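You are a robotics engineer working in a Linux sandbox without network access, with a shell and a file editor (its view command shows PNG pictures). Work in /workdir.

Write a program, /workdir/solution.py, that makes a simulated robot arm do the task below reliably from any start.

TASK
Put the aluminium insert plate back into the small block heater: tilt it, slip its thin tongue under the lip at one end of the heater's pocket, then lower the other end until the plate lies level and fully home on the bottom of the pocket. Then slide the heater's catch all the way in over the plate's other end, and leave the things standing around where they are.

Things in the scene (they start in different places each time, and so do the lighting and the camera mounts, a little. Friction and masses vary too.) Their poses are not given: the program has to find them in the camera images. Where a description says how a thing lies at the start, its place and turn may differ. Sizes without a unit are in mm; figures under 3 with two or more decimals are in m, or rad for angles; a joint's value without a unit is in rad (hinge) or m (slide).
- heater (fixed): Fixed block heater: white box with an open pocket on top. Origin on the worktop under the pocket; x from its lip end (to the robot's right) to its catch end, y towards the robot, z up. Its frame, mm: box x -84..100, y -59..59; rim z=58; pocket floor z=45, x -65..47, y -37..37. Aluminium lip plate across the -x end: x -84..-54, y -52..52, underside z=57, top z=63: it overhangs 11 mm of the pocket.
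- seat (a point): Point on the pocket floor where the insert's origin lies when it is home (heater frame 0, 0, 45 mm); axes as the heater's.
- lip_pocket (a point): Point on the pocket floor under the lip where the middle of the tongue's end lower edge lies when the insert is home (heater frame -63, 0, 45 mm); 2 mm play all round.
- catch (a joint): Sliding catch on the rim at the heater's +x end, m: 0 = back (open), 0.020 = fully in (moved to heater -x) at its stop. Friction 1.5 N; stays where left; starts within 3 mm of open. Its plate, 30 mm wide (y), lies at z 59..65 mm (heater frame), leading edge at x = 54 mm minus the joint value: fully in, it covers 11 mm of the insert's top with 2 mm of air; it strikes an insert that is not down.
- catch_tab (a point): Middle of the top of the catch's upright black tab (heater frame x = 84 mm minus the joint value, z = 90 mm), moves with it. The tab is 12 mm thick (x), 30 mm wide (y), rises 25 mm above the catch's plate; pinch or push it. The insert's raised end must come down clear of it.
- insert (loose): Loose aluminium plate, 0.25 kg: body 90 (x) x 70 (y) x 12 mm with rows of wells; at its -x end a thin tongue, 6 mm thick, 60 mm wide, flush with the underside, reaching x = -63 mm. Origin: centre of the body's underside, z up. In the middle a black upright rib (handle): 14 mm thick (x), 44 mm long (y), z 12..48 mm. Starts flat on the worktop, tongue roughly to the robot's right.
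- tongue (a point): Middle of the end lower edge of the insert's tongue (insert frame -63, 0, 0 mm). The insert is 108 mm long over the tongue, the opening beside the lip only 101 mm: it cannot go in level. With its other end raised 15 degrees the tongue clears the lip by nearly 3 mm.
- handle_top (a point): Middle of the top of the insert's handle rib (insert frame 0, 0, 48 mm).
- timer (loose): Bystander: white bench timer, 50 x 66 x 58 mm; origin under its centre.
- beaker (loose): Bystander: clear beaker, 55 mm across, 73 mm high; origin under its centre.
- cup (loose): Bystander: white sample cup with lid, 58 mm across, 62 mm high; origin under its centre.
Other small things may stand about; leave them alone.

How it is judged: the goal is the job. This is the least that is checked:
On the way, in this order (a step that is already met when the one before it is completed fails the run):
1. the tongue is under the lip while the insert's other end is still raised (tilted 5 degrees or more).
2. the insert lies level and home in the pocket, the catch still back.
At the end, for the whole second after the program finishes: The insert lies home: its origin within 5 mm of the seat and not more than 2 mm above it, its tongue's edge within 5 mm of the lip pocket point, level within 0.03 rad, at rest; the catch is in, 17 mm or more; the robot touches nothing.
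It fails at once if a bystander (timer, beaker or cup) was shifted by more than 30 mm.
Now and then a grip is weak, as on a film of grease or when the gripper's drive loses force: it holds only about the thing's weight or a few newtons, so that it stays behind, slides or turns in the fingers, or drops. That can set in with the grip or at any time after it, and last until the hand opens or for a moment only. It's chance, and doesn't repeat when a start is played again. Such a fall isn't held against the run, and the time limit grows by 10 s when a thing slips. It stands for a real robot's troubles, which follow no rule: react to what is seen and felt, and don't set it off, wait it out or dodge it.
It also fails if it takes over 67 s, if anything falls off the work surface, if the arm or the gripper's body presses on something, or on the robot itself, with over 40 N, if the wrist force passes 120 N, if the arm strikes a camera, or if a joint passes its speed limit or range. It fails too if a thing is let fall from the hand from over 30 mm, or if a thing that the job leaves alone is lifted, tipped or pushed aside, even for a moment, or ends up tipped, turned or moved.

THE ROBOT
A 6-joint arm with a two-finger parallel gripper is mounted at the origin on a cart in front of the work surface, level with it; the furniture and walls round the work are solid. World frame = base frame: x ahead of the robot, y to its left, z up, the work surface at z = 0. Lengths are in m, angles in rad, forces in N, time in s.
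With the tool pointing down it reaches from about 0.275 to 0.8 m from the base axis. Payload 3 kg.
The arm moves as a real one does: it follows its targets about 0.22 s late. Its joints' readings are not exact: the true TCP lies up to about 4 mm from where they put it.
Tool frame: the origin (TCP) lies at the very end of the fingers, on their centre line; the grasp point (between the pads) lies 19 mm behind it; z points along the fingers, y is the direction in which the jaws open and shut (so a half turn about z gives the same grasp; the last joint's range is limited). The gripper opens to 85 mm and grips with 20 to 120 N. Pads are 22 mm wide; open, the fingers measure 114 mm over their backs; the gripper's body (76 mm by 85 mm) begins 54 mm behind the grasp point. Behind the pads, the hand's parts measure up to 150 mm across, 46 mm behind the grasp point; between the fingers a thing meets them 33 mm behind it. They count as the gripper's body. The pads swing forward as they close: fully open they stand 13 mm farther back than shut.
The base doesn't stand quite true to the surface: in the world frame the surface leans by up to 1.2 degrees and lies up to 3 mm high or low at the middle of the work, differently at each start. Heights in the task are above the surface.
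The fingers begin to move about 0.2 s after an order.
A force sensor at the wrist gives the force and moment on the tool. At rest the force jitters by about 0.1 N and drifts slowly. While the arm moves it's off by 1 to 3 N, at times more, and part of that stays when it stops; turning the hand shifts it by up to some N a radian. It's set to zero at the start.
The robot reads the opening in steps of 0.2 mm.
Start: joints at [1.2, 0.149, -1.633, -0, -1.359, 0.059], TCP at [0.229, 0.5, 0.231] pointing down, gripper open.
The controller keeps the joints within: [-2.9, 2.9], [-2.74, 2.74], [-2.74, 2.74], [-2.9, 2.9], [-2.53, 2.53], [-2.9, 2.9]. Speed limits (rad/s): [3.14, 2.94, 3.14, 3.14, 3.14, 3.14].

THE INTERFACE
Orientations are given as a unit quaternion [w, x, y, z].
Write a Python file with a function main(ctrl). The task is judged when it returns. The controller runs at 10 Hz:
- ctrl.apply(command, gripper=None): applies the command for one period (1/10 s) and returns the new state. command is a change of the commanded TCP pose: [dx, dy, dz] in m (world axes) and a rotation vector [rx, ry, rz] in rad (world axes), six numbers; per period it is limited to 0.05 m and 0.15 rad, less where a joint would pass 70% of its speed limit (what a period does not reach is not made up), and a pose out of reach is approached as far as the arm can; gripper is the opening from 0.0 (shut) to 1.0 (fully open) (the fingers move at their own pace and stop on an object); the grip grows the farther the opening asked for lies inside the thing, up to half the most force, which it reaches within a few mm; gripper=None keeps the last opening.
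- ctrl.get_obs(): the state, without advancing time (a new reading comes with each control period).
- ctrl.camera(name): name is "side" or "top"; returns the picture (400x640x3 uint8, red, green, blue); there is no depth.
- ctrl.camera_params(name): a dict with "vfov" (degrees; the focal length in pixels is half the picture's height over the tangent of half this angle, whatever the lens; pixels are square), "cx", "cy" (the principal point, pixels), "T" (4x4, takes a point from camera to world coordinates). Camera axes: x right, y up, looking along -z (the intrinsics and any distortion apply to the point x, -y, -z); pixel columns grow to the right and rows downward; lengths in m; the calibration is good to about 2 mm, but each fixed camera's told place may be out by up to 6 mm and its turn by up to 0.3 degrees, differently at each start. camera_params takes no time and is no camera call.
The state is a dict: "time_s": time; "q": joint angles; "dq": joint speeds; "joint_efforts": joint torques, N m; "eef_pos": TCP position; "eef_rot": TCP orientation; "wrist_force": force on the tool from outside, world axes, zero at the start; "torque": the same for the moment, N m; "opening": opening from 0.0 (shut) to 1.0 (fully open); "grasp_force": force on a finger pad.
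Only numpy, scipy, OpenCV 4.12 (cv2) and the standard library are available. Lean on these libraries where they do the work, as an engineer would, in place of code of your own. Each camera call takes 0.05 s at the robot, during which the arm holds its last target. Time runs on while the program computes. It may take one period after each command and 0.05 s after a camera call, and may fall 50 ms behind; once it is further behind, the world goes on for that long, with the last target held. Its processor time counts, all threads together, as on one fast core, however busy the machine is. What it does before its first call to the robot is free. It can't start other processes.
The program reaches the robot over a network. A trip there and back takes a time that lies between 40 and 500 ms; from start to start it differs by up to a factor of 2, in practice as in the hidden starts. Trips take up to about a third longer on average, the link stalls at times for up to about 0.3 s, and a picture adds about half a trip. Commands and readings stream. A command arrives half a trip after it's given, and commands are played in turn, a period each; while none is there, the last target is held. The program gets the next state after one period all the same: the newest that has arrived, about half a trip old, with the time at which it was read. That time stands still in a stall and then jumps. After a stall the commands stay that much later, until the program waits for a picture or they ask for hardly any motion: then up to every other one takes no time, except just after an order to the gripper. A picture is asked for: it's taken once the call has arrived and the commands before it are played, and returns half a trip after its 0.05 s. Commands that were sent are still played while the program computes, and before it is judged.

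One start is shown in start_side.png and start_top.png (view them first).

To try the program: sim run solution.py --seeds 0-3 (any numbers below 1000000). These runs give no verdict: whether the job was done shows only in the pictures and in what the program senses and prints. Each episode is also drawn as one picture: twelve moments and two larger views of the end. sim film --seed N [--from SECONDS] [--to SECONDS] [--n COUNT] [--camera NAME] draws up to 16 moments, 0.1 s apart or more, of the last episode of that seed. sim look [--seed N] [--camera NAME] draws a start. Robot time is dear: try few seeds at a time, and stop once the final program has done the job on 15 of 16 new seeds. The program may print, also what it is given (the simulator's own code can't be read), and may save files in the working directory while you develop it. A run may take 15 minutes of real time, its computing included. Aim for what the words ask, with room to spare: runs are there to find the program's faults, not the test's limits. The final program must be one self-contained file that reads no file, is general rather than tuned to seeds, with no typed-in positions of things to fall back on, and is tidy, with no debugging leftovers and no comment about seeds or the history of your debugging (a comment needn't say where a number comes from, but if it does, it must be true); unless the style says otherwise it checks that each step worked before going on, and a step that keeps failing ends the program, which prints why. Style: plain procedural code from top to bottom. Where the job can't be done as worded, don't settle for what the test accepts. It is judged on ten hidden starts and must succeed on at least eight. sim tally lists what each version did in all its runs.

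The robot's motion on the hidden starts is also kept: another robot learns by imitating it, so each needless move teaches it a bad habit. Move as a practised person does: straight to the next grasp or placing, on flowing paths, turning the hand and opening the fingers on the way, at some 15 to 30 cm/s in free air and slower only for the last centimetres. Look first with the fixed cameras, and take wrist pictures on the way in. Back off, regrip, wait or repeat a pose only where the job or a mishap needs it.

View /workdir/start_side.png

View /workdir/start_top.png

```bash
cd /workdir; ls -la; sim --help; sim run --help; sim look --help; sim film --help; nproc; python3 -V
```

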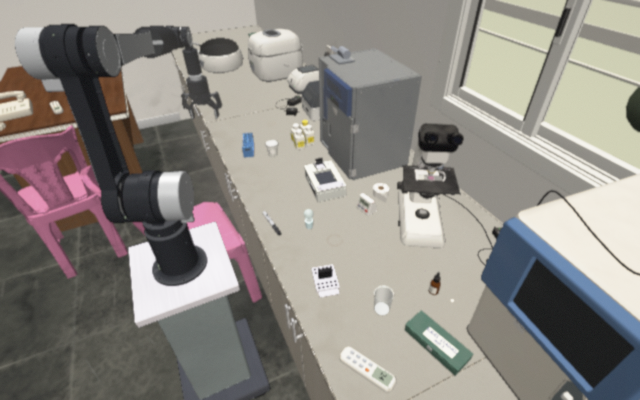

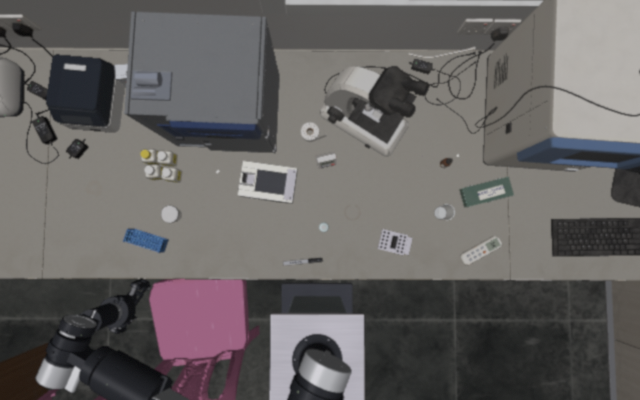

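```text
total 604
drwxr-xr-x  3 agent agent   4096 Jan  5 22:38 .
drwxr-xr-x 23 root  root    4096 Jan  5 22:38 ..
drwxr-xr-x  2 agent agent   4096 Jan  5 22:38 pics
-rw-r--r--  1 agent agent 343898 Jan  1  1970 start_side.png
-rw-r--r--  1 agent agent 259504 Jan  1  1970 start_top.png
usage: sim [-h] {run,look,film,tally} ...

positional arguments:
  {run,look,film,tally}

options:
  -h, --help            show this help message and exit
usage: sim run [-h] [--seeds SEEDS] [--film] program

positional arguments:
  program

options:
  -h, --help     show this help message and exit
  --seeds SEEDS
  --film
usage: sim look [-h] [--seed SEED] [--camera CAMERA]

options:
  -h, --help       show this help message and exit
  --seed SEED
  --camera CAMERA
usage: sim film [-h] [--seed SEED] [--from START] [--to STOP] [--n N]
                [--camera CAMERA]

options:
  -h, --help       show this help message and exit
  --seed SEED
  --from START
  --to STOP
  --n N
  --camera CAMERA
4
Python 3.13.15
```

```bash
cd /workdir; mkdir -p data; cat > grab.py <<'E'
import numpy as np, pickle, time, os
def main(ctrl):
    o=ctrl.get_obs(); print(o)
    d={'obs':o}
    for n in ('top','side'):
        d[n]=ctrl.camera(n); d[n+'_p']=ctrl.camera_params(n); print(n,d[n+'_p'],ctrl.get_obs()['time_s'])
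    d['top2']=ctrl.camera('top')
    pickle.dump(d,open('data/g_%d.pkl'%time.time_ns(),'wb'))
E
time sim run grab.py --seeds 0-3; ls data pics; sim look --seed 5; sim tally
```

```text
seed 0: ran (1.92 s)
  peaks (forces smoothed over 0.04 s; joint_speed as a share of its limit): {'wrist_N': 0.02, 'joint_speed': 0.0}
  printed:
    {'time_s': 0.0, 'q': array([ 1.19988660e+00,  1.49604457e-01, -1.63351088e+00,  8.66671424e-05,
           -1.35949667e+00,  5.88572747e-02]), 'dq': array([ 1.06559819e-03, -6.37838251e-04, -2.03688336e-03, -6.76323777e-04,
           -1.73137402e-03,  1.57681348e-06]), 'joint_efforts': array([-5.34879898e-02, -3.50359232e+01,  2.00998740e+01, -7.25820449e-01,
           -2.88573648e-02,  1.20072450e-02]), 'eef_pos': array([0.22905989, 0.49977551, 0.23076692]), 'eef_rot': array([ 2.65765230e-04,  8.41627945e-01,  5.40057534e-01, -4.36956913e-04]), 'wrist_force': array([0., 0., 0.]), 'torque': array([-6.11647058e-05, -8.60606952e-04,  5.20590095e-04]), 'grasp_force': 0.0, 'opening': 0.9997189695550351}
    top {'vfov': 52.02763114466527, 'cx': 317.2300856913893, 'cy': 202.22550546794955, 'T': array([[ 0.0026833 ,  0.99804792, -0.06239516,  0.46018154],
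           [-0.99995057,  0.0020806 , -0.00972238,  0.0115594 ],
           [-0.00957359,  0.06241817,  0.99800417,  1.41813052],
           [ 0.        ,  0.        ,  0.        ,  1.        ]])} 0.1417
    side {'vfov': 56.80118179763771, 'cx': 324.32606943970956, 'cy': 199.96292981938112, 'T': array([[ 0.895811  ,  0.29203529, -0.33501946,  0.08627694],
           [-0.44374334,  0.54566989, -0.71087005, -0.93345808],
           [-0.02478911,  0.78546786,  0.6184058 ,  0.89408613],
           [ 0.        ,  0.        ,  0.        ,  1.        ]])} 0.3667
seed 1: ran (2.06 s)
  peaks (forces smoothed over 0.04 s; joint_speed as a share of its limit): {'wrist_N': 0.02, 'joint_speed': 0.0}
  printed:
    {'time_s': 0.0, 'q': array([ 1.19992092e+00,  1.49613095e-01, -1.63354204e+00,  6.96981221e-05,
           -1.35949723e+00,  5.89099766e-02]), 'dq': array([-5.50205656e-04,  4.86258670e-04, -1.82094461e-03, -4.55376351e-05,
            2.44568426e-03,  1.35540440e-03]), 'joint_efforts': array([-3.94260583e-01, -3.44283489e+01,  2.02273706e+01, -7.46776644e-01,
            4.40292254e-02,  2.78404352e-02]), 'eef_pos': array([0.2290427 , 0.4997687 , 0.23074766]), 'eef_rot': array([ 2.84371102e-04,  8.41631937e-01,  5.40051295e-01, -4.48377937e-04]), 'wrist_force': array([0., 0., 0.]), 'torque': array([0.00997492, 0.00664957, 0.00375866]), 'grasp_force': 0.0, 'opening': 0.9997189695550351}
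    top {'vfov': 52.02763114466527, 'cx': 317.2300856913893, 'cy': 202.22550546794955, 'T': array([[-0.01919953,  0.99957347, -0.02200577,  0.48283809],
           [-0.99979046, -0.0190381 ,  0.00752196,  0.01820052],
           [ 0.00709981,  0.02214558,  0.99972955,  1.41172061],
           [ 0.        ,  0.        ,  0.        ,  1.        ]])} 0.175
    side {'vfov': 56.80118179763771, 'cx': 324.32606943970956, 'cy': 199.96292981938112, 'T': array([[ 0.902924  ,  0.29803444, -0.30968326,  0.11894158],
           [-0.42917999,  0.58651142, -0.68688346, -0.91743819],
           [-0.02308215,  0.75311342,  0.65748566,  0.93276308],
           [ 0.        ,  0.        ,  0.        ,  1.        ]])} 0.45
seed 2: ran (2.15 s)
  peaks (forces smoothed over 0.04 s; joint_speed as a share of its limit): {'wrist_N': 0.03, 'joint_speed': 0.0}
  printed:
    {'time_s': 0.0, 'q': array([ 1.19992949e+00,  1.49625364e-01, -1.63352493e+00,  8.39689745e-05,
           -1.35951106e+00,  5.89258196e-02]), 'dq': array([-0.00069721, -0.00079118,  0.00121322,  0.00066225,  0.00217085,
           -0.00161461]), 'joint_efforts': array([ 3.66137319e-02, -3.52473764e+01,  2.52432297e+01, -7.20119063e-01,
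           -3.35583294e-02, -2.15311415e-02]), 'eef_pos': array([0.22903503, 0.4997742 , 0.23074866]), 'eef_rot': array([ 2.81383511e-04,  8.41634708e-01,  5.40046970e-01, -4.56114687e-04]), 'wrist_force': array([0., 0., 0.]), 'torque': array([-0.00015313,  0.00144914,  0.00109279]), 'grasp_force': 0.0, 'opening': 0.9997189695550351}
    top {'vfov': 52.02763114466527, 'cx': 317.2300856913893, 'cy': 202.22550546794955, 'T': array([[-0.02938104,  0.99752527, -0.06387554,  0.44067378],
           [-0.99939567, -0.03050346, -0.01666816, -0.01084092],
           [-0.01857533,  0.06334721,  0.99781867,  1.43865302],
           [ 0.        ,  0.        ,  0.        ,  1.        ]])} 0.25
    side {'vfov': 56.80118179763771, 'cx': 324.32606943970956, 'cy': 199.96292981938112, 'T': array([[ 0.90359931,  0.27286377, -0.33023273,  0.1054166 ],
           [-0.42802467,  0.54375488, -0.72189023, -0.93616837],
           [-0.01741203,  0.79364727,  0.60812896,  0.90483927],
           [ 0.        ,  0.        ,  0.        ,  1.        ]])} 0.5167
seed 3: ran (1.82 s)
  peaks (forces smoothed over 0.04 s; joint_speed as a share of its limit): {'wrist_N': 0.02, 'joint_speed': 0.0}
  printed:
    {'time_s': 0.0, 'q': array([ 1.19989154e+00,  1.49620939e-01, -1.63354490e+00,  7.71712148e-05,
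           -1.35946348e+00,  5.88993162e-02]), 'dq': array([-0.00103543,  0.00099349,  0.00025352,  0.0002365 , -0.0013548 ,
           -0.00101712]), 'joint_efforts': array([ 4.65898995e-01, -2.57610608e+01,  2.52478547e+01, -6.47364379e-01,
           -1.59851175e-02, -4.22675384e-03]), 'eef_pos': array([0.2290585 , 0.49977125, 0.23074157]), 'eef_rot': array([ 2.74625223e-04,  8.41637421e-01,  5.40042759e-01, -4.41217639e-04]), 'wrist_force': array([0., 0., 0.]), 'torque': array([-0.0078527 ,  0.00122995,  0.00598631]), 'grasp_force': 0.0, 'opening': 0.9997189695550351}
    top {'vfov': 52.02763114466527, 'cx': 317.2300856913893, 'cy': 202.22550546794955, 'T': array([[-1.23997188e-02,  9.97735020e-01, -6.61141196e-02,
             4.32544950e-01],
           [-9.99883068e-01, -1.29638859e-02, -8.11103647e-03,
             4.54844216e-04],
           [-8.94976103e-03,  6.60058141e-02,  9.97779101e-01,
             1.43050799e+00],
           [ 0.00000000e+00,  0.00000000e+00,  0.00000000e+00,
             1.00000000e+00]])} 0.1333
    side {'vfov': 56.80118179763771, 'cx': 324.32606943970956, 'cy': 199.96292981938112, 'T': array([[ 0.90836113,  0.22986889, -0.34934275,  0.06755642],
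           [-0.41629637,  0.57638916, -0.70318765, -0.93119384],
           [ 0.03971641,  0.78417844,  0.61926309,  0.89983365],
           [ 0.        ,  0.        ,  0.        ,  1.        ]])} 0.3083
4 run
data:
g_1799214752461451144.pkl
g_1799214752546357243.pkl
g_1799214752613733037.pkl
g_1799214752686506196.pkl

pics:
picture: /workdir/pics/look_1.png
version 1, grab.py: 4 runs, on seeds 0-3; peak wrist force 0 N, highest fall 0 mm, largest shift of a thing to be left alone 0 mm
The program as it stands hasn't run.

real	0m7.146s
user	0m0.030s
sys	0m0.015s
```

```bash
cd /workdir; cat > v.py <<'E'
import pickle,glob,cv2,numpy as np
fs=sorted(glob.glob('data/g_*.pkl'))
D=[pickle.load(open(f,'rb')) for f in fs]
for d in D: print(d['top_p']['T'][:3,3], np.std(d['top'].astype(float)-d['top2']))
im=np.vstack([np.hstack([d['top'],d['side']]) for d in D])
cv2.imwrite('a.png',im[...,::-1])
d=D[0]
cv2.imwrite('b.png',np.vstack([cv2.resize(d['top'][130:280,180:480],None,fx=5,fy=5,interpolation=cv2.INTER_CUBIC),cv2.resize(d['side'][140:320,180:480],None,fx=5,fy=5,interpolation=cv2.INTER_CUBIC)])[...,::-1])
E
python3 v.py
```

View /workdir/a.png

View /workdir/b.png

```text
[0.46018154 0.0115594  1.41813052] 0.723076375595686
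[4.32544950e-01 4.54844216e-04 1.43050799e+00] 0.7283306602760687
[0.48283809 0.01820052 1.41172061] 0.735541853019852
[ 0.44067378 -0.01084092  1.43865302] 0.7315600543474159
```

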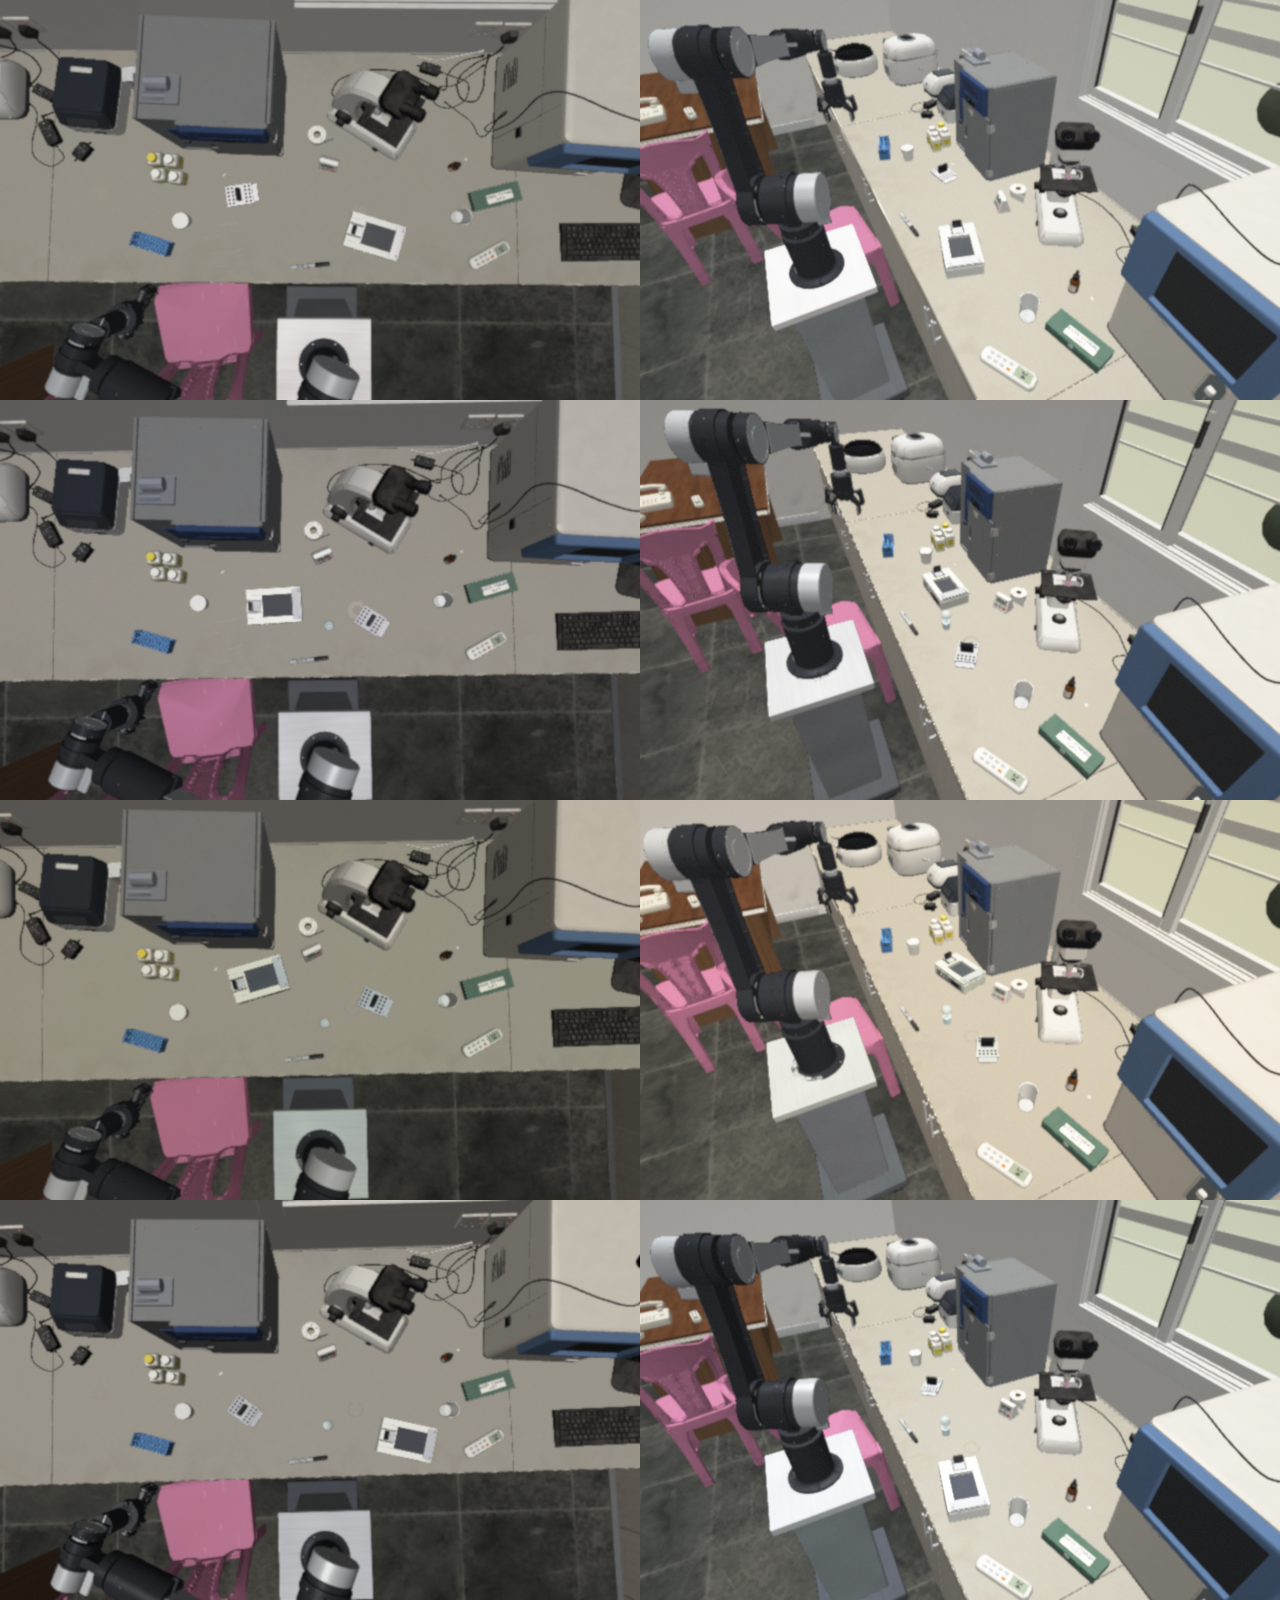

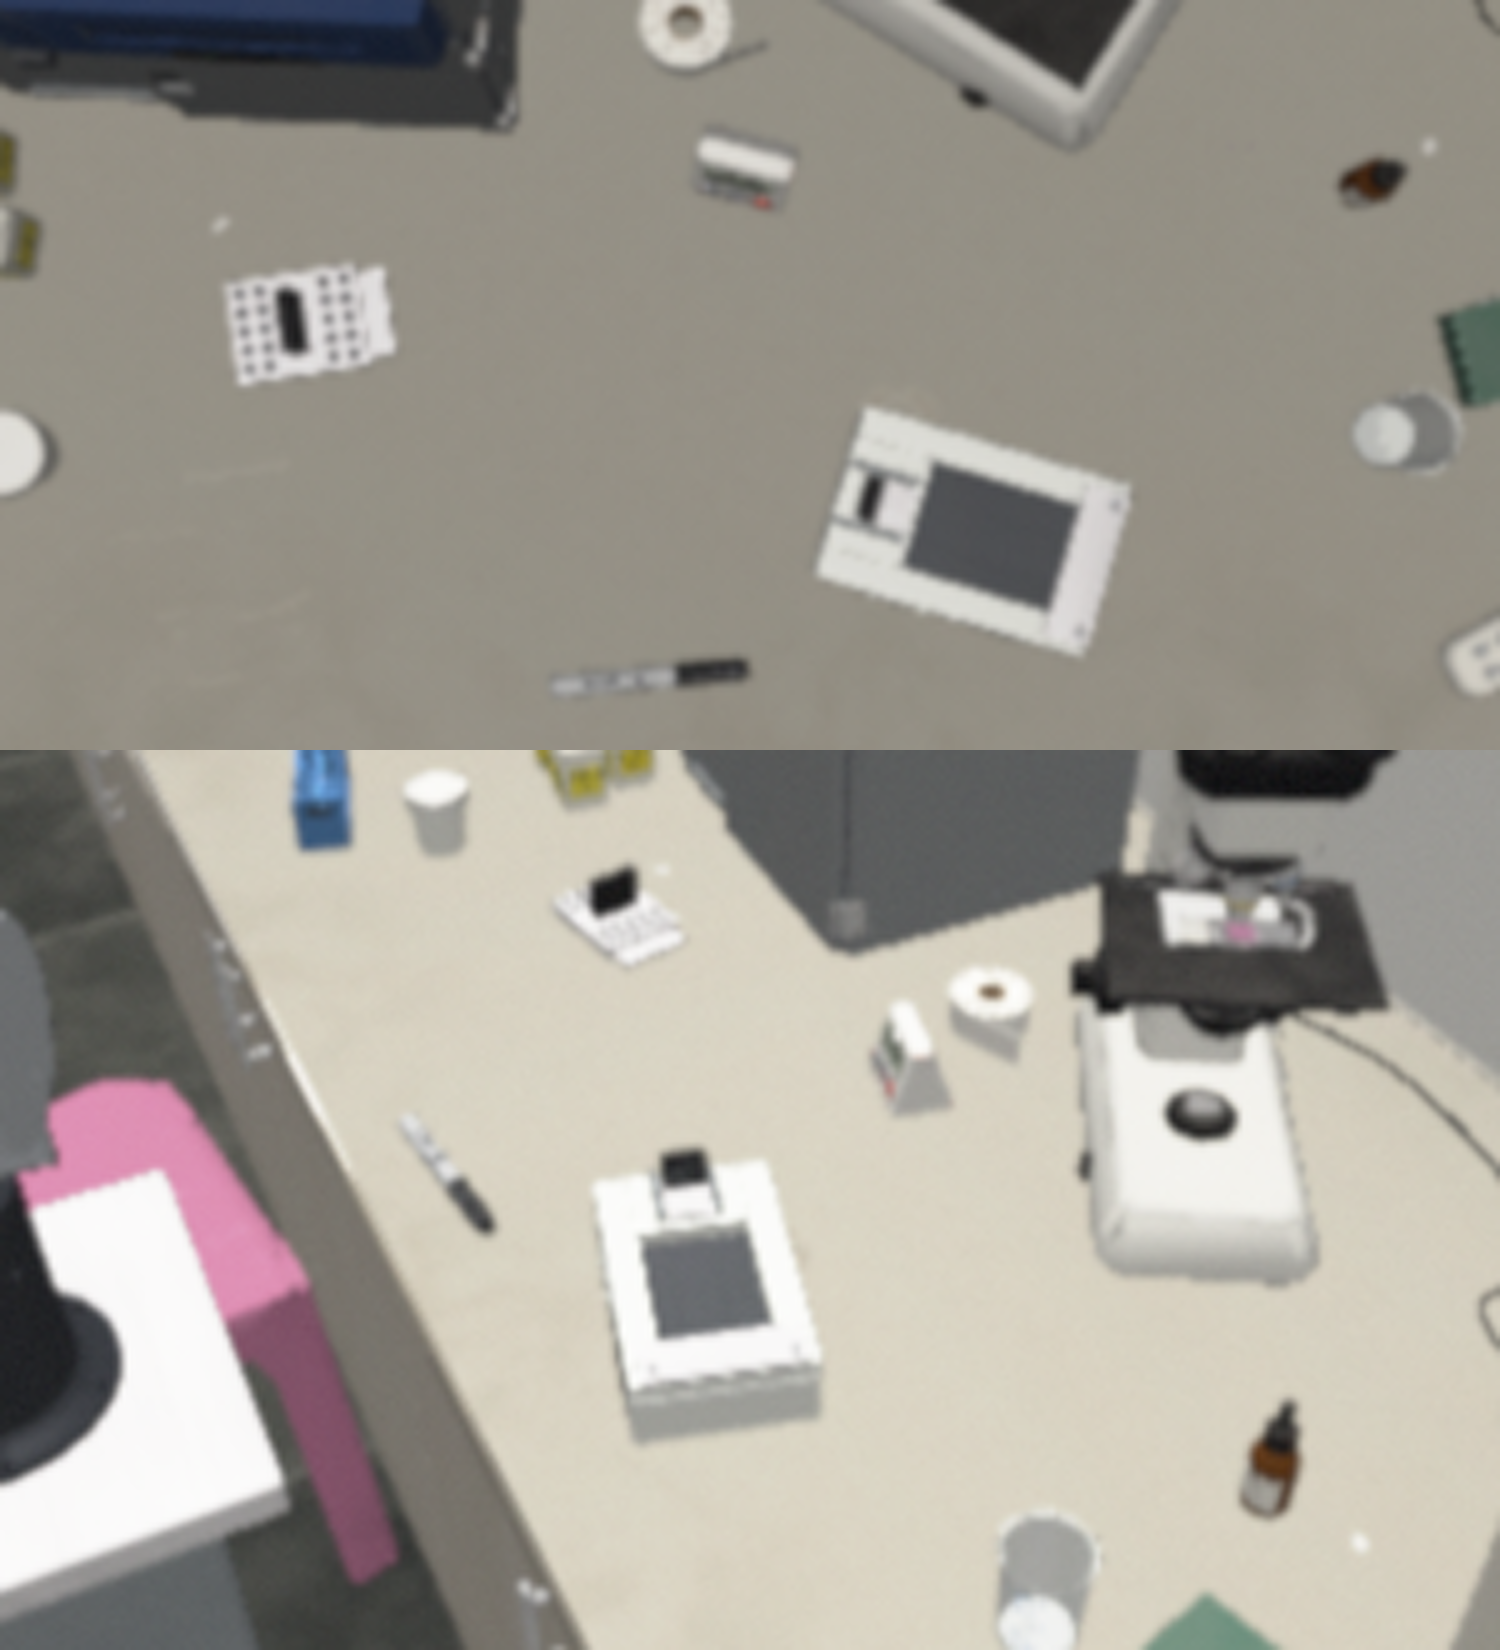

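```bash
cd /workdir; for s in 6 7 8 9 10 11 12 13 14 15 16 17; do sim look --seed $s --camera top; done >/dev/null; ls pics; python3 -c "
import cv2,glob,numpy as np
I=[cv2.imread('pics/look_%d.png'%i) for i in range(2,14)];print(I[0].shape)
I=[cv2.resize(cv2.resize(i,(640,400))[120:290,150:490],None,fx=1.7,fy=1.7,interpolation=cv2.INTER_CUBIC) for i in I]
cv2.imwrite('a.png',np.vstack([np.hstack(I[k:k+3]) for k in range(0,12,3)]))"; sim tally
```

View /workdir/a.png

```text
look_1.png
look_10.png
look_11.png
look_12.png
look_13.png
look_2.png
look_3.png
look_4.png
look_5.png
look_6.png
look_7.png
look_8.png
look_9.png
(400, 640, 3)
version 1, grab.py: 4 runs, on seeds 0-3; peak wrist force 0 N, highest fall 0 mm, largest shift of a thing to be left alone 0 mm
The program as it stands hasn't run.
```

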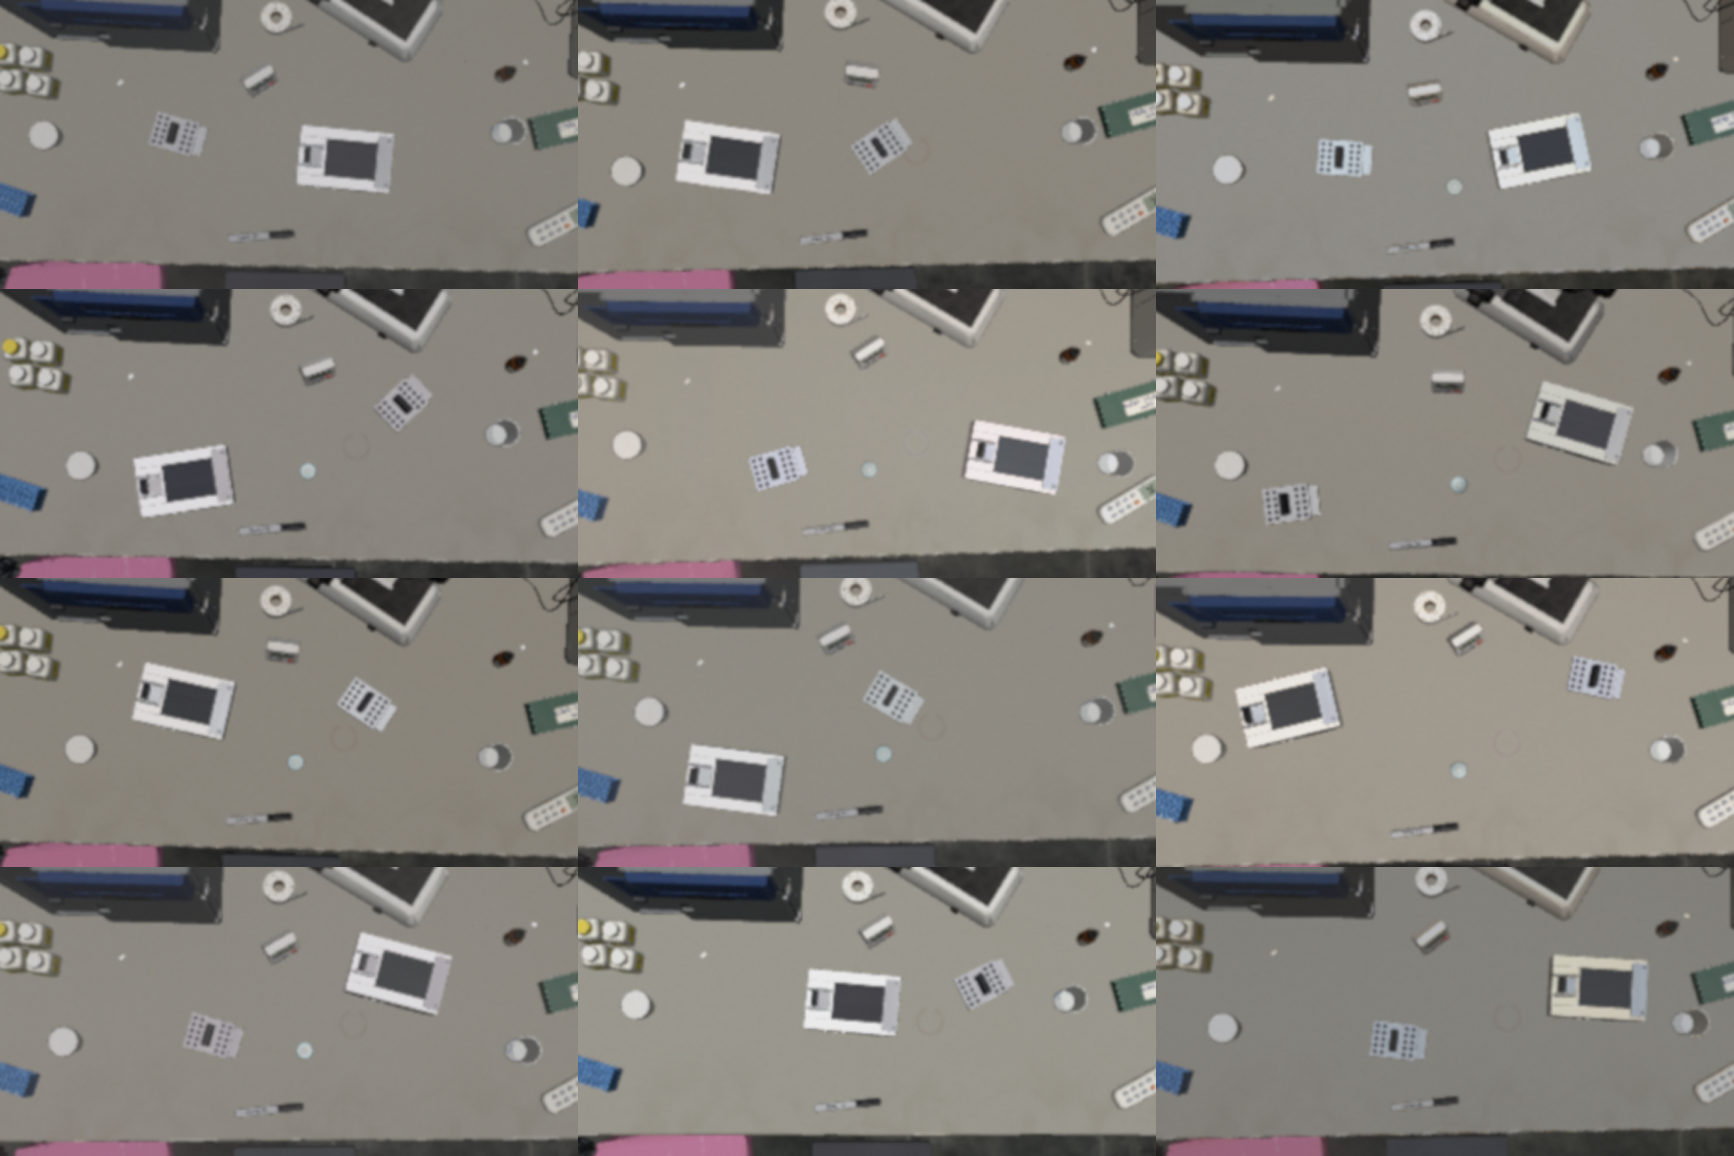

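```bash
cd /workdir; cat > vis.py <<'E'
import cv2
import numpy as np
from scipy.optimize import least_squares
from scipy.spatial.transform import Rotation

cv2.setNumThreads(1)
MM = 1e-3
DEG = np.pi / 180


# ---------------------------------------------------------------- poses

def pose(xyz=(0, 0, 0), rotvec=(0, 0, 0)):
    T = np.eye(4)
    T[:3, :3] = cv2.Rodrigues(np.array(rotvec, float))[0]
    T[:3, 3] = xyz
    return T


def from_vec(v):
    return pose(v[:3], v[3:6])


def to_vec(T):
    return np.concatenate([T[:3, 3], cv2.Rodrigues(T[:3, :3])[0].ravel()])


def inv(T):
    return np.linalg.inv(T)


def transform(T, points):
    return np.asarray(points) @ T[:3, :3].T + T[:3, 3]


def box(name, shade, x, y, z):
    """The top and side faces of a box (mm) as (corners, outward normal, paint, usual shade)."""
    (x0, x1), (y0, y1), (z0, z1) = x, y, z
    ring = [(x0, y0), (x1, y0), (x1, y1), (x0, y1), (x0, y0)]
    normals = [(0, -1, 0), (1, 0, 0), (0, 1, 0), (-1, 0, 0)]
    sides = [([(*a, z0), (*b, z0), (*b, z1), (*a, z1)], n, (name, n), 0.7 * shade)
             for a, b, n in zip(ring, ring[1:], normals)]
    return sides + [([(*a, z1) for a in ring[:4]], (0, 0, 1), name, shade)]


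def disc(name, shade, x, y, z, radius):
    turn = np.arange(8) * np.pi / 4
    return [([(x + radius * np.cos(a), y + radius * np.sin(a), z) for a in turn], (0, 0, 1), name, shade)]


def build_model(faces):
    """Pack faces, listed in the order in which they cover each other seen from above."""
    shades = {paint: shade for _, _, paint, shade in faces}
    ends = np.cumsum([len(f[0]) for f in faces])
    return {"points": np.vstack([f[0] for f in faces]) * MM,
            "starts": np.r_[0, ends[:-1]], "ends": ends,
            "normals": np.array([f[1] for f in faces], float),
            "paints": [1 + list(shades).index(f[2]) for f in faces],
            "shades": np.array([1.0, *shades.values()])}


def insert_faces():
    faces = box("plate", 1.25, (-63, -45), (-30, 30), (0, 6)) + box("plate", 1.25, (-45, 45), (-35, 35), (0, 12))
    for x in (-36, -22, 22, 36):
        for y in (-26, -13, 0, 13, 26):
            faces += disc("well", 0.5, x, y, 12, 4)
    return faces + box("rib", 0.2, (-7, 7), (-22, 22), (12, 48))


def heater_faces(catch=1.5):
    walls = [box("case", 1.45, x, y, (45, 58)) for x, y in
             [((-65, 47), (37, 59)), ((-84, -65), (-37, 37)), ((-65, 47), (-59, -37)), ((47, 100), (-37, 37))]]
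    case = box("case", 1.45, (-84, 100), (-59, 59), (0, 58))
    faces = box("floor", 0.5, (-65, 47), (-37, 37), (45, 45))[4:] + [w[i] for i, w in enumerate(walls)] + case[:4]
    for x, y in [((-84, 100), (37, 59)), ((-84, 100), (-59, -37)), ((-84, -65), (-59, 59)), ((47, 100), (-59, 59))]:
        faces += box("case", 1.45, x, y, (58, 58))[4:]
    faces += box("lip", 1.25, (-84, -54), (-52, 52), (57, 63))
    for y in ((-20, -16), (16, 20)):
        faces += box("rail", 0.8, (56, 100), y, (58, 62))
    faces += box("catch", 1.25, (54 - catch, 94 - catch), (-15, 15), (59, 65))
    return faces + box("tab", 0.2, (78 - catch, 90 - catch), (-15, 15), (65, 90))


INSERT = build_model(insert_faces())
HEATER = build_model(heater_faces())
FINE = 5
BLUR = 0.8


def read_camera(p):
    return {"f": 200 / np.tan(p["vfov"] * DEG / 2), "c": np.array([p["cx"], p["cy"]]),
            "T": np.array(p["T"]) @ np.diag([1.0, -1, -1, 1])}


def project(cam, points):
    """Pixels of points given in the camera's frame."""
    return cam["c"] + cam["f"] * points[..., :2] / points[..., 2:]


def ray_at_height(cam, pixel, z):
    ray = cam["T"][:3, :3] @ np.r_[(pixel - cam["c"]) / cam["f"], 1]
    return cam["T"][:3, 3] + ray * (z - cam["T"][2, 3]) / ray[2]


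def window(cam, model, T, margin):
    px = project(cam, transform(T, model["points"]))
    low = np.clip(px.min(0) - margin, 0, (630, 390)).astype(int)
    return low, np.clip(px.max(0) + margin + 1, low + 8, (640, 400)).astype(int)


def draw(cam, model, T, low, high):
    """Oversampled map of the paints in a window, for the model at pose T in the camera's frame."""
    points = transform(T, model["points"])
    px = np.rint(((project(cam, points) - low + 0.5) * FINE - 0.5) * 16).astype(np.int32)
    facing = np.sum((model["normals"] @ T[:3, :3].T) * points[model["starts"]], 1) < 0
    paints = np.zeros((high - low)[::-1] * FINE, np.uint8)
    for i in np.flatnonzero(facing):
        cv2.fillConvexPoly(paints, px[model["starts"][i]:model["ends"][i]], model["paints"][i], shift=4)
    return paints


def soften(fine):
    small = cv2.resize(fine, None, fx=1 / FINE, fy=1 / FINE, interpolation=cv2.INTER_AREA)
    return cv2.GaussianBlur(small.astype(np.float32), (0, 0), BLUR)


def fit(cam, image, model, T, sigma, rounds=8, dbg=None):
    start = T
    steps = np.array([1 * MM] * 3 + [0.025] * 3)
    low, high = window(cam, model, T, 7)
    seen = image[low[1]:high[1], low[0]:high[0]].astype(np.float32)
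    robust = np.ones(seen.shape, np.float32)
    for _ in range(rounds):
        paints = draw(cam, model, T, low, high)
        cover = np.stack([soften(cv2.compare(paints, k, cv2.CMP_EQ)) for k in range(len(model["shades"]))], -1) / 255
        use = cv2.dilate((cover[..., 0] < 0.5).astype(np.uint8), np.ones((7, 7))) > 0
        A, w, y = cover[use], robust[use], seen[use]
        usual = model["shades"] * y.mean() / (A @ model["shades"]).mean()
        shades = np.linalg.solve((A.T * w) @ A + 0.05 * np.eye(len(usual)), (A.T * w) @ y + 0.05 * usual)
        shades = np.clip(shades, 0, 255)
        error = seen - cover @ shades
        noise = max(1.5 * np.median(np.abs(error[use])), 3.0)
        robust = 1 / (1 + (error / (3 * noise)) ** 2)
        table = np.resize(np.rint(shades), 256).astype(np.uint8)
        J = np.stack([(soften(cv2.LUT(draw(cam, model, T @ from_vec(d), low, high), table))
                       - soften(cv2.LUT(draw(cam, model, T @ from_vec(-d), low, high), table)))[use]
                      for d in np.diag(steps)], 1) / (2 * steps)
        w = robust[use] / (4 * noise) ** 2
        info = (J.T * w) @ J
        pull = (J.T * w) @ error[use]
        step = np.linalg.solve(info + np.diag(sigma ** -2.0), pull + to_vec(inv(T) @ start) / sigma ** 2)
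        T = T @ from_vec(step)
    if dbg is not None: dbg.append(np.hstack([cv2.resize(np.clip(a,0,255).astype(np.uint8),(300,300),interpolation=cv2.INTER_NEAREST) for a in (seen,cover@shades,128+3*error*use)]))
    return T, info, np.sqrt(np.mean(error[use]**2)), np.corrcoef(y, A @ shades)[0, 1]


def likeness(cam, image, model, T):
    """Best correlation of the model with the image within a few pixels of pose T, and the pose shifted there."""
    low, high = window(cam, model, T, 5)
    table = np.resize(150 * model["shades"], 256).astype(np.uint8)
    drawn = soften(cv2.LUT(draw(cam, model, T, low, high), table))
    seen = image[low[1]:high[1], low[0]:high[0]].astype(np.float32)
    _, score, _, at = cv2.minMaxLoc(cv2.matchTemplate(seen, drawn[3:-3, 3:-3], cv2.TM_CCOEFF_NORMED))
    return score, pose([*((np.array(at) - 3) * T[2, 3] / cam["f"]), 0]) @ T


def dark_patches(cam, image, z, darkness, length, width):
    """World position and heading of the dark patches of about this size that lie within reach."""
    around = cv2.morphologyEx(image, cv2.MORPH_CLOSE, np.ones((int(width * 400) | 1,) * 2, np.uint8) if width>0.03 else np.ones((13,13),np.uint8))
    contours, _ = cv2.findContours((image < darkness * around).astype(np.uint8), cv2.RETR_LIST, cv2.CHAIN_APPROX_SIMPLE)
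    for contour in contours:
        a, b, c, _ = (ray_at_height(cam, p, z) for p in cv2.boxPoints(cv2.minAreaRect(contour)))
        short, long = sorted([b - a, c - b], key=np.linalg.norm)
        centre = (a + c) / 2
        if (0.6 < np.linalg.norm(long) / length < 1.6 and 0.4 < np.linalg.norm(short) / width < 2
                and centre[0] > 0.2 and np.hypot(*centre[:2]) < 0.8):
            yield centre, np.arctan2(long[1], long[0])
E
cat > t1.py <<'E'
from vis import *
import vis,pickle,glob,time
np.set_printoptions(precision=2,suppress=True,linewidth=160)
D=[pickle.load(open(f,'rb')) for f in sorted(glob.glob('data/g_*.pkl'))]
rows=[];rect={'h':[], 'i':[]}
for d in D:
    cams={n:read_camera(d[n+'_p']) for n in ('top','side')}
    im={n:cv2.cvtColor(d[n],cv2.COLOR_RGB2GRAY) for n in cams}
    c=cams['top']
    for nm,model,args,off,yo in (('h',HEATER,(0.052,0.6,0.1,0.074),(0.003,0,-0.052),0),('i',INSERT,(0.035,0.45,0.044,0.014),(0,0,-0.035),np.pi/2)):
        t=time.time()
        cs=sorted([likeness(c,im['top'],model,inv(c['T'])@pose(p,(0,0,h+yo+k))@pose(off)) for p,h in dark_patches(c,im['top'],*args) for k in (0,np.pi)],key=lambda a:-a[0])
        print(nm,np.array([a[0] for a in cs]),time.time()-t)
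        W=c['T']@cs[0][1]; dbg=[]
        for n in cams:
            t=time.time()
            s,T=likeness(cams[n],im[n],model,inv(cams[n]['T'])@W)
            sg=np.array([.02]*3+[.03,.03,.2])
            T,info,rms,cc=fit(cams[n],im[n],model,T,sg,dbg=dbg)
            t=time.time()-t
            W=cams[n]['T']@T
            rr=[]
            for b in (.6,.7,.9,1.0):
                vis.BLUR=b; rr.append(fit(cams[n],im[n],model,T,sg,3)[2])
            vis.BLUR=.8
            print('  ',n,W[:3,3]*1e3,Rotation.from_matrix(W[:3,:3]).as_euler('xyz',True),'sd',np.sqrt(np.diag(inv(info)))*[1e3,1e3,1e3,57,57,57],'%.1f %.3f %.2fs'%(rms,cc,t),np.array(rr))
            if n=='top':
                X,Y=np.meshgrid(np.arange(-110,110,.25),np.arange(-70,70,.25))
                px=project(c,transform(T,np.stack([X,Y,0*X+(12 if nm=='i' else 60)],-1)*MM)).astype(np.float32)
                rect[nm].append(cv2.remap(im[n],px,None,cv2.INTER_CUBIC))
        rows.append(np.hstack(dbg))
cv2.imwrite('a.png',np.vstack(rows[:6]))
R=np.vstack([np.mean(rect[k],0) for k in rect]);cv2.imwrite('b.png',R)
r=np.mean(rect['i'],0)
from scipy.signal import find_peaks
print(find_peaks(-r[160:400].mean(0),prominence=3)[0]/4-110,find_peaks(-r[:,np.r_[280:370,510:600]].mean(1),prominence=3)[0]/4-70)
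E
OMP_NUM_THREADS=1 python3 t1.py
```

View /workdir/a.png

View /workdir/b.png

```text
h [0.96 0.82] 0.01785755157470703
   top [ 430.93 -171.09   -7.87] [ 1.79 -0.96 73.16] sd [0.3  0.27 0.7  0.25 0.21 0.07] 5.0 0.995 0.09s [5.91 5.21 4.96 5.26]
   side [ 430.85 -158.38  -12.5 ] [ 0.85 -1.23 73.38] sd [0.94 0.26 0.92 0.2  0.12 0.09] 7.7 0.988 0.08s [7.89 7.54 7.72 8.03]
i [0.85 0.76 0.73 0.7  0.65 0.61 0.35 0.25 0.12 0.11] 0.01135873794555664
   top [340.66   7.41  11.25] [   2.78   -1.54 -174.25] sd [1.36 0.59 7.97 0.79 1.6  0.81] 3.4 0.984 0.03s [3.49 3.3  3.33 3.48]
   side [326.56  -1.4    4.7 ] [   3.23   -0.41 -175.96] sd [1.41 3.8  2.17 2.22 1.38 0.77] 13.8 0.863 0.03s [13.79 13.53 12.49 12.35]
h [0.97 0.84] 0.014312267303466797
   top [516.42 150.51  -3.08] [ 0.45  0.33 93.  ] sd [0.25 0.29 0.74 0.25 0.19 0.07] 5.9 0.994 0.07s [6.57 5.98 6.19 6.68]
   side [527.75 168.67 -16.79] [-2.46 -0.13 92.42] sd [1.71 0.8  1.29 0.34 0.22 0.21] 13.0 0.963 0.07s [12.93 12.59 11.97 12.23]
i [0.88 0.84 0.78 0.75 0.75 0.63 0.49 0.38 0.32 0.17] 0.011648893356323242
   top [ 462.83 -169.46   -0.48] [-1.46  0.83 57.2 ] sd [0.18 0.26 1.15 0.55 0.31 0.22] 4.1 0.987 0.03s [4.72 4.24 4.23 4.65]
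   side [ 462.9  -173.61    5.57] [-2.34 -1.39 56.3 ] sd [1.81 0.53 2.01 0.89 0.63 0.62] 11.5 0.977 0.03s [13.37 12.27 10.6  10.11]
h [0.98 0.82] 0.014300346374511719
   top [597.18 196.05  -7.02] [  1.07   0.28 105.35] sd [0.3  0.22 0.82 0.17 0.23 0.07] 4.3 0.995 0.09s [5.24 4.54 4.41 4.8 ]
   side [609.94 199.6  -15.19] [ -0.58  -0.36 105.25] sd [1.94 1.59 1.58 0.39 0.31 0.28] 23.5 0.873 0.07s [23.07 22.89 21.64 21.59]
i [0.93 0.85 0.84 0.76 0.75 0.72 0.69 0.6  0.31 0.3  0.15 0.15] 0.014132022857666016
   top [ 514.74 -182.89   -0.53] [ 0.43  2.3  64.58] sd [0.18 0.23 0.72 0.52 0.28 0.23] 4.3 0.985 0.03s [5.08 4.43 4.49 4.89]
   side [ 523.42 -189.67   -4.75] [ 1.29 -0.18 64.97] sd [1.39 0.58 1.51 0.92 0.83 0.7 ] 12.4 0.974 0.03s [14.59 13.4  11.7  11.28]
h [0.98 0.8 ] 0.015215635299682617
   top [ 393.53 -293.05  -10.08] [-0.92 -0.05 75.93] sd [0.38 0.48 0.92 0.49 0.23 0.07] 5.4 0.995 0.09s [6.16 5.51 5.5  5.87]
   side [ 395.34 -278.67  -12.77] [ 0.23 -1.68 76.07] sd [0.65 0.23 0.79 0.19 0.11 0.08] 8.0 0.988 0.10s [7.98 7.77 8.13 8.59]
i [0.91 0.84 0.83 0.75 0.66 0.64 0.37 0.14] 0.013435602188110352
   top [514.34 274.48  -1.05] [ 1.13 -3.22 53.48] sd [0.21 0.24 0.76 0.55 0.33 0.24] 4.8 0.983 0.04s [5.26 4.77 4.61 5.03]
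   side [515.88 284.7    5.75] [ 1.34 -3.53 53.78] sd [1.43 0.58 1.26 0.73 0.66 0.67] 8.4 0.988 0.03s [10.24  9.    8.37  9.21]
[-36.   -22.     0.    21.75  35.75  72.75] [-26.   -13.25   0.    13.    26.  ]
[ WARN:0@3.057] global loadsave.cpp:1063 imwrite_ Unsupported depth image for selected encoder is fallbacked to CV_8U.
```

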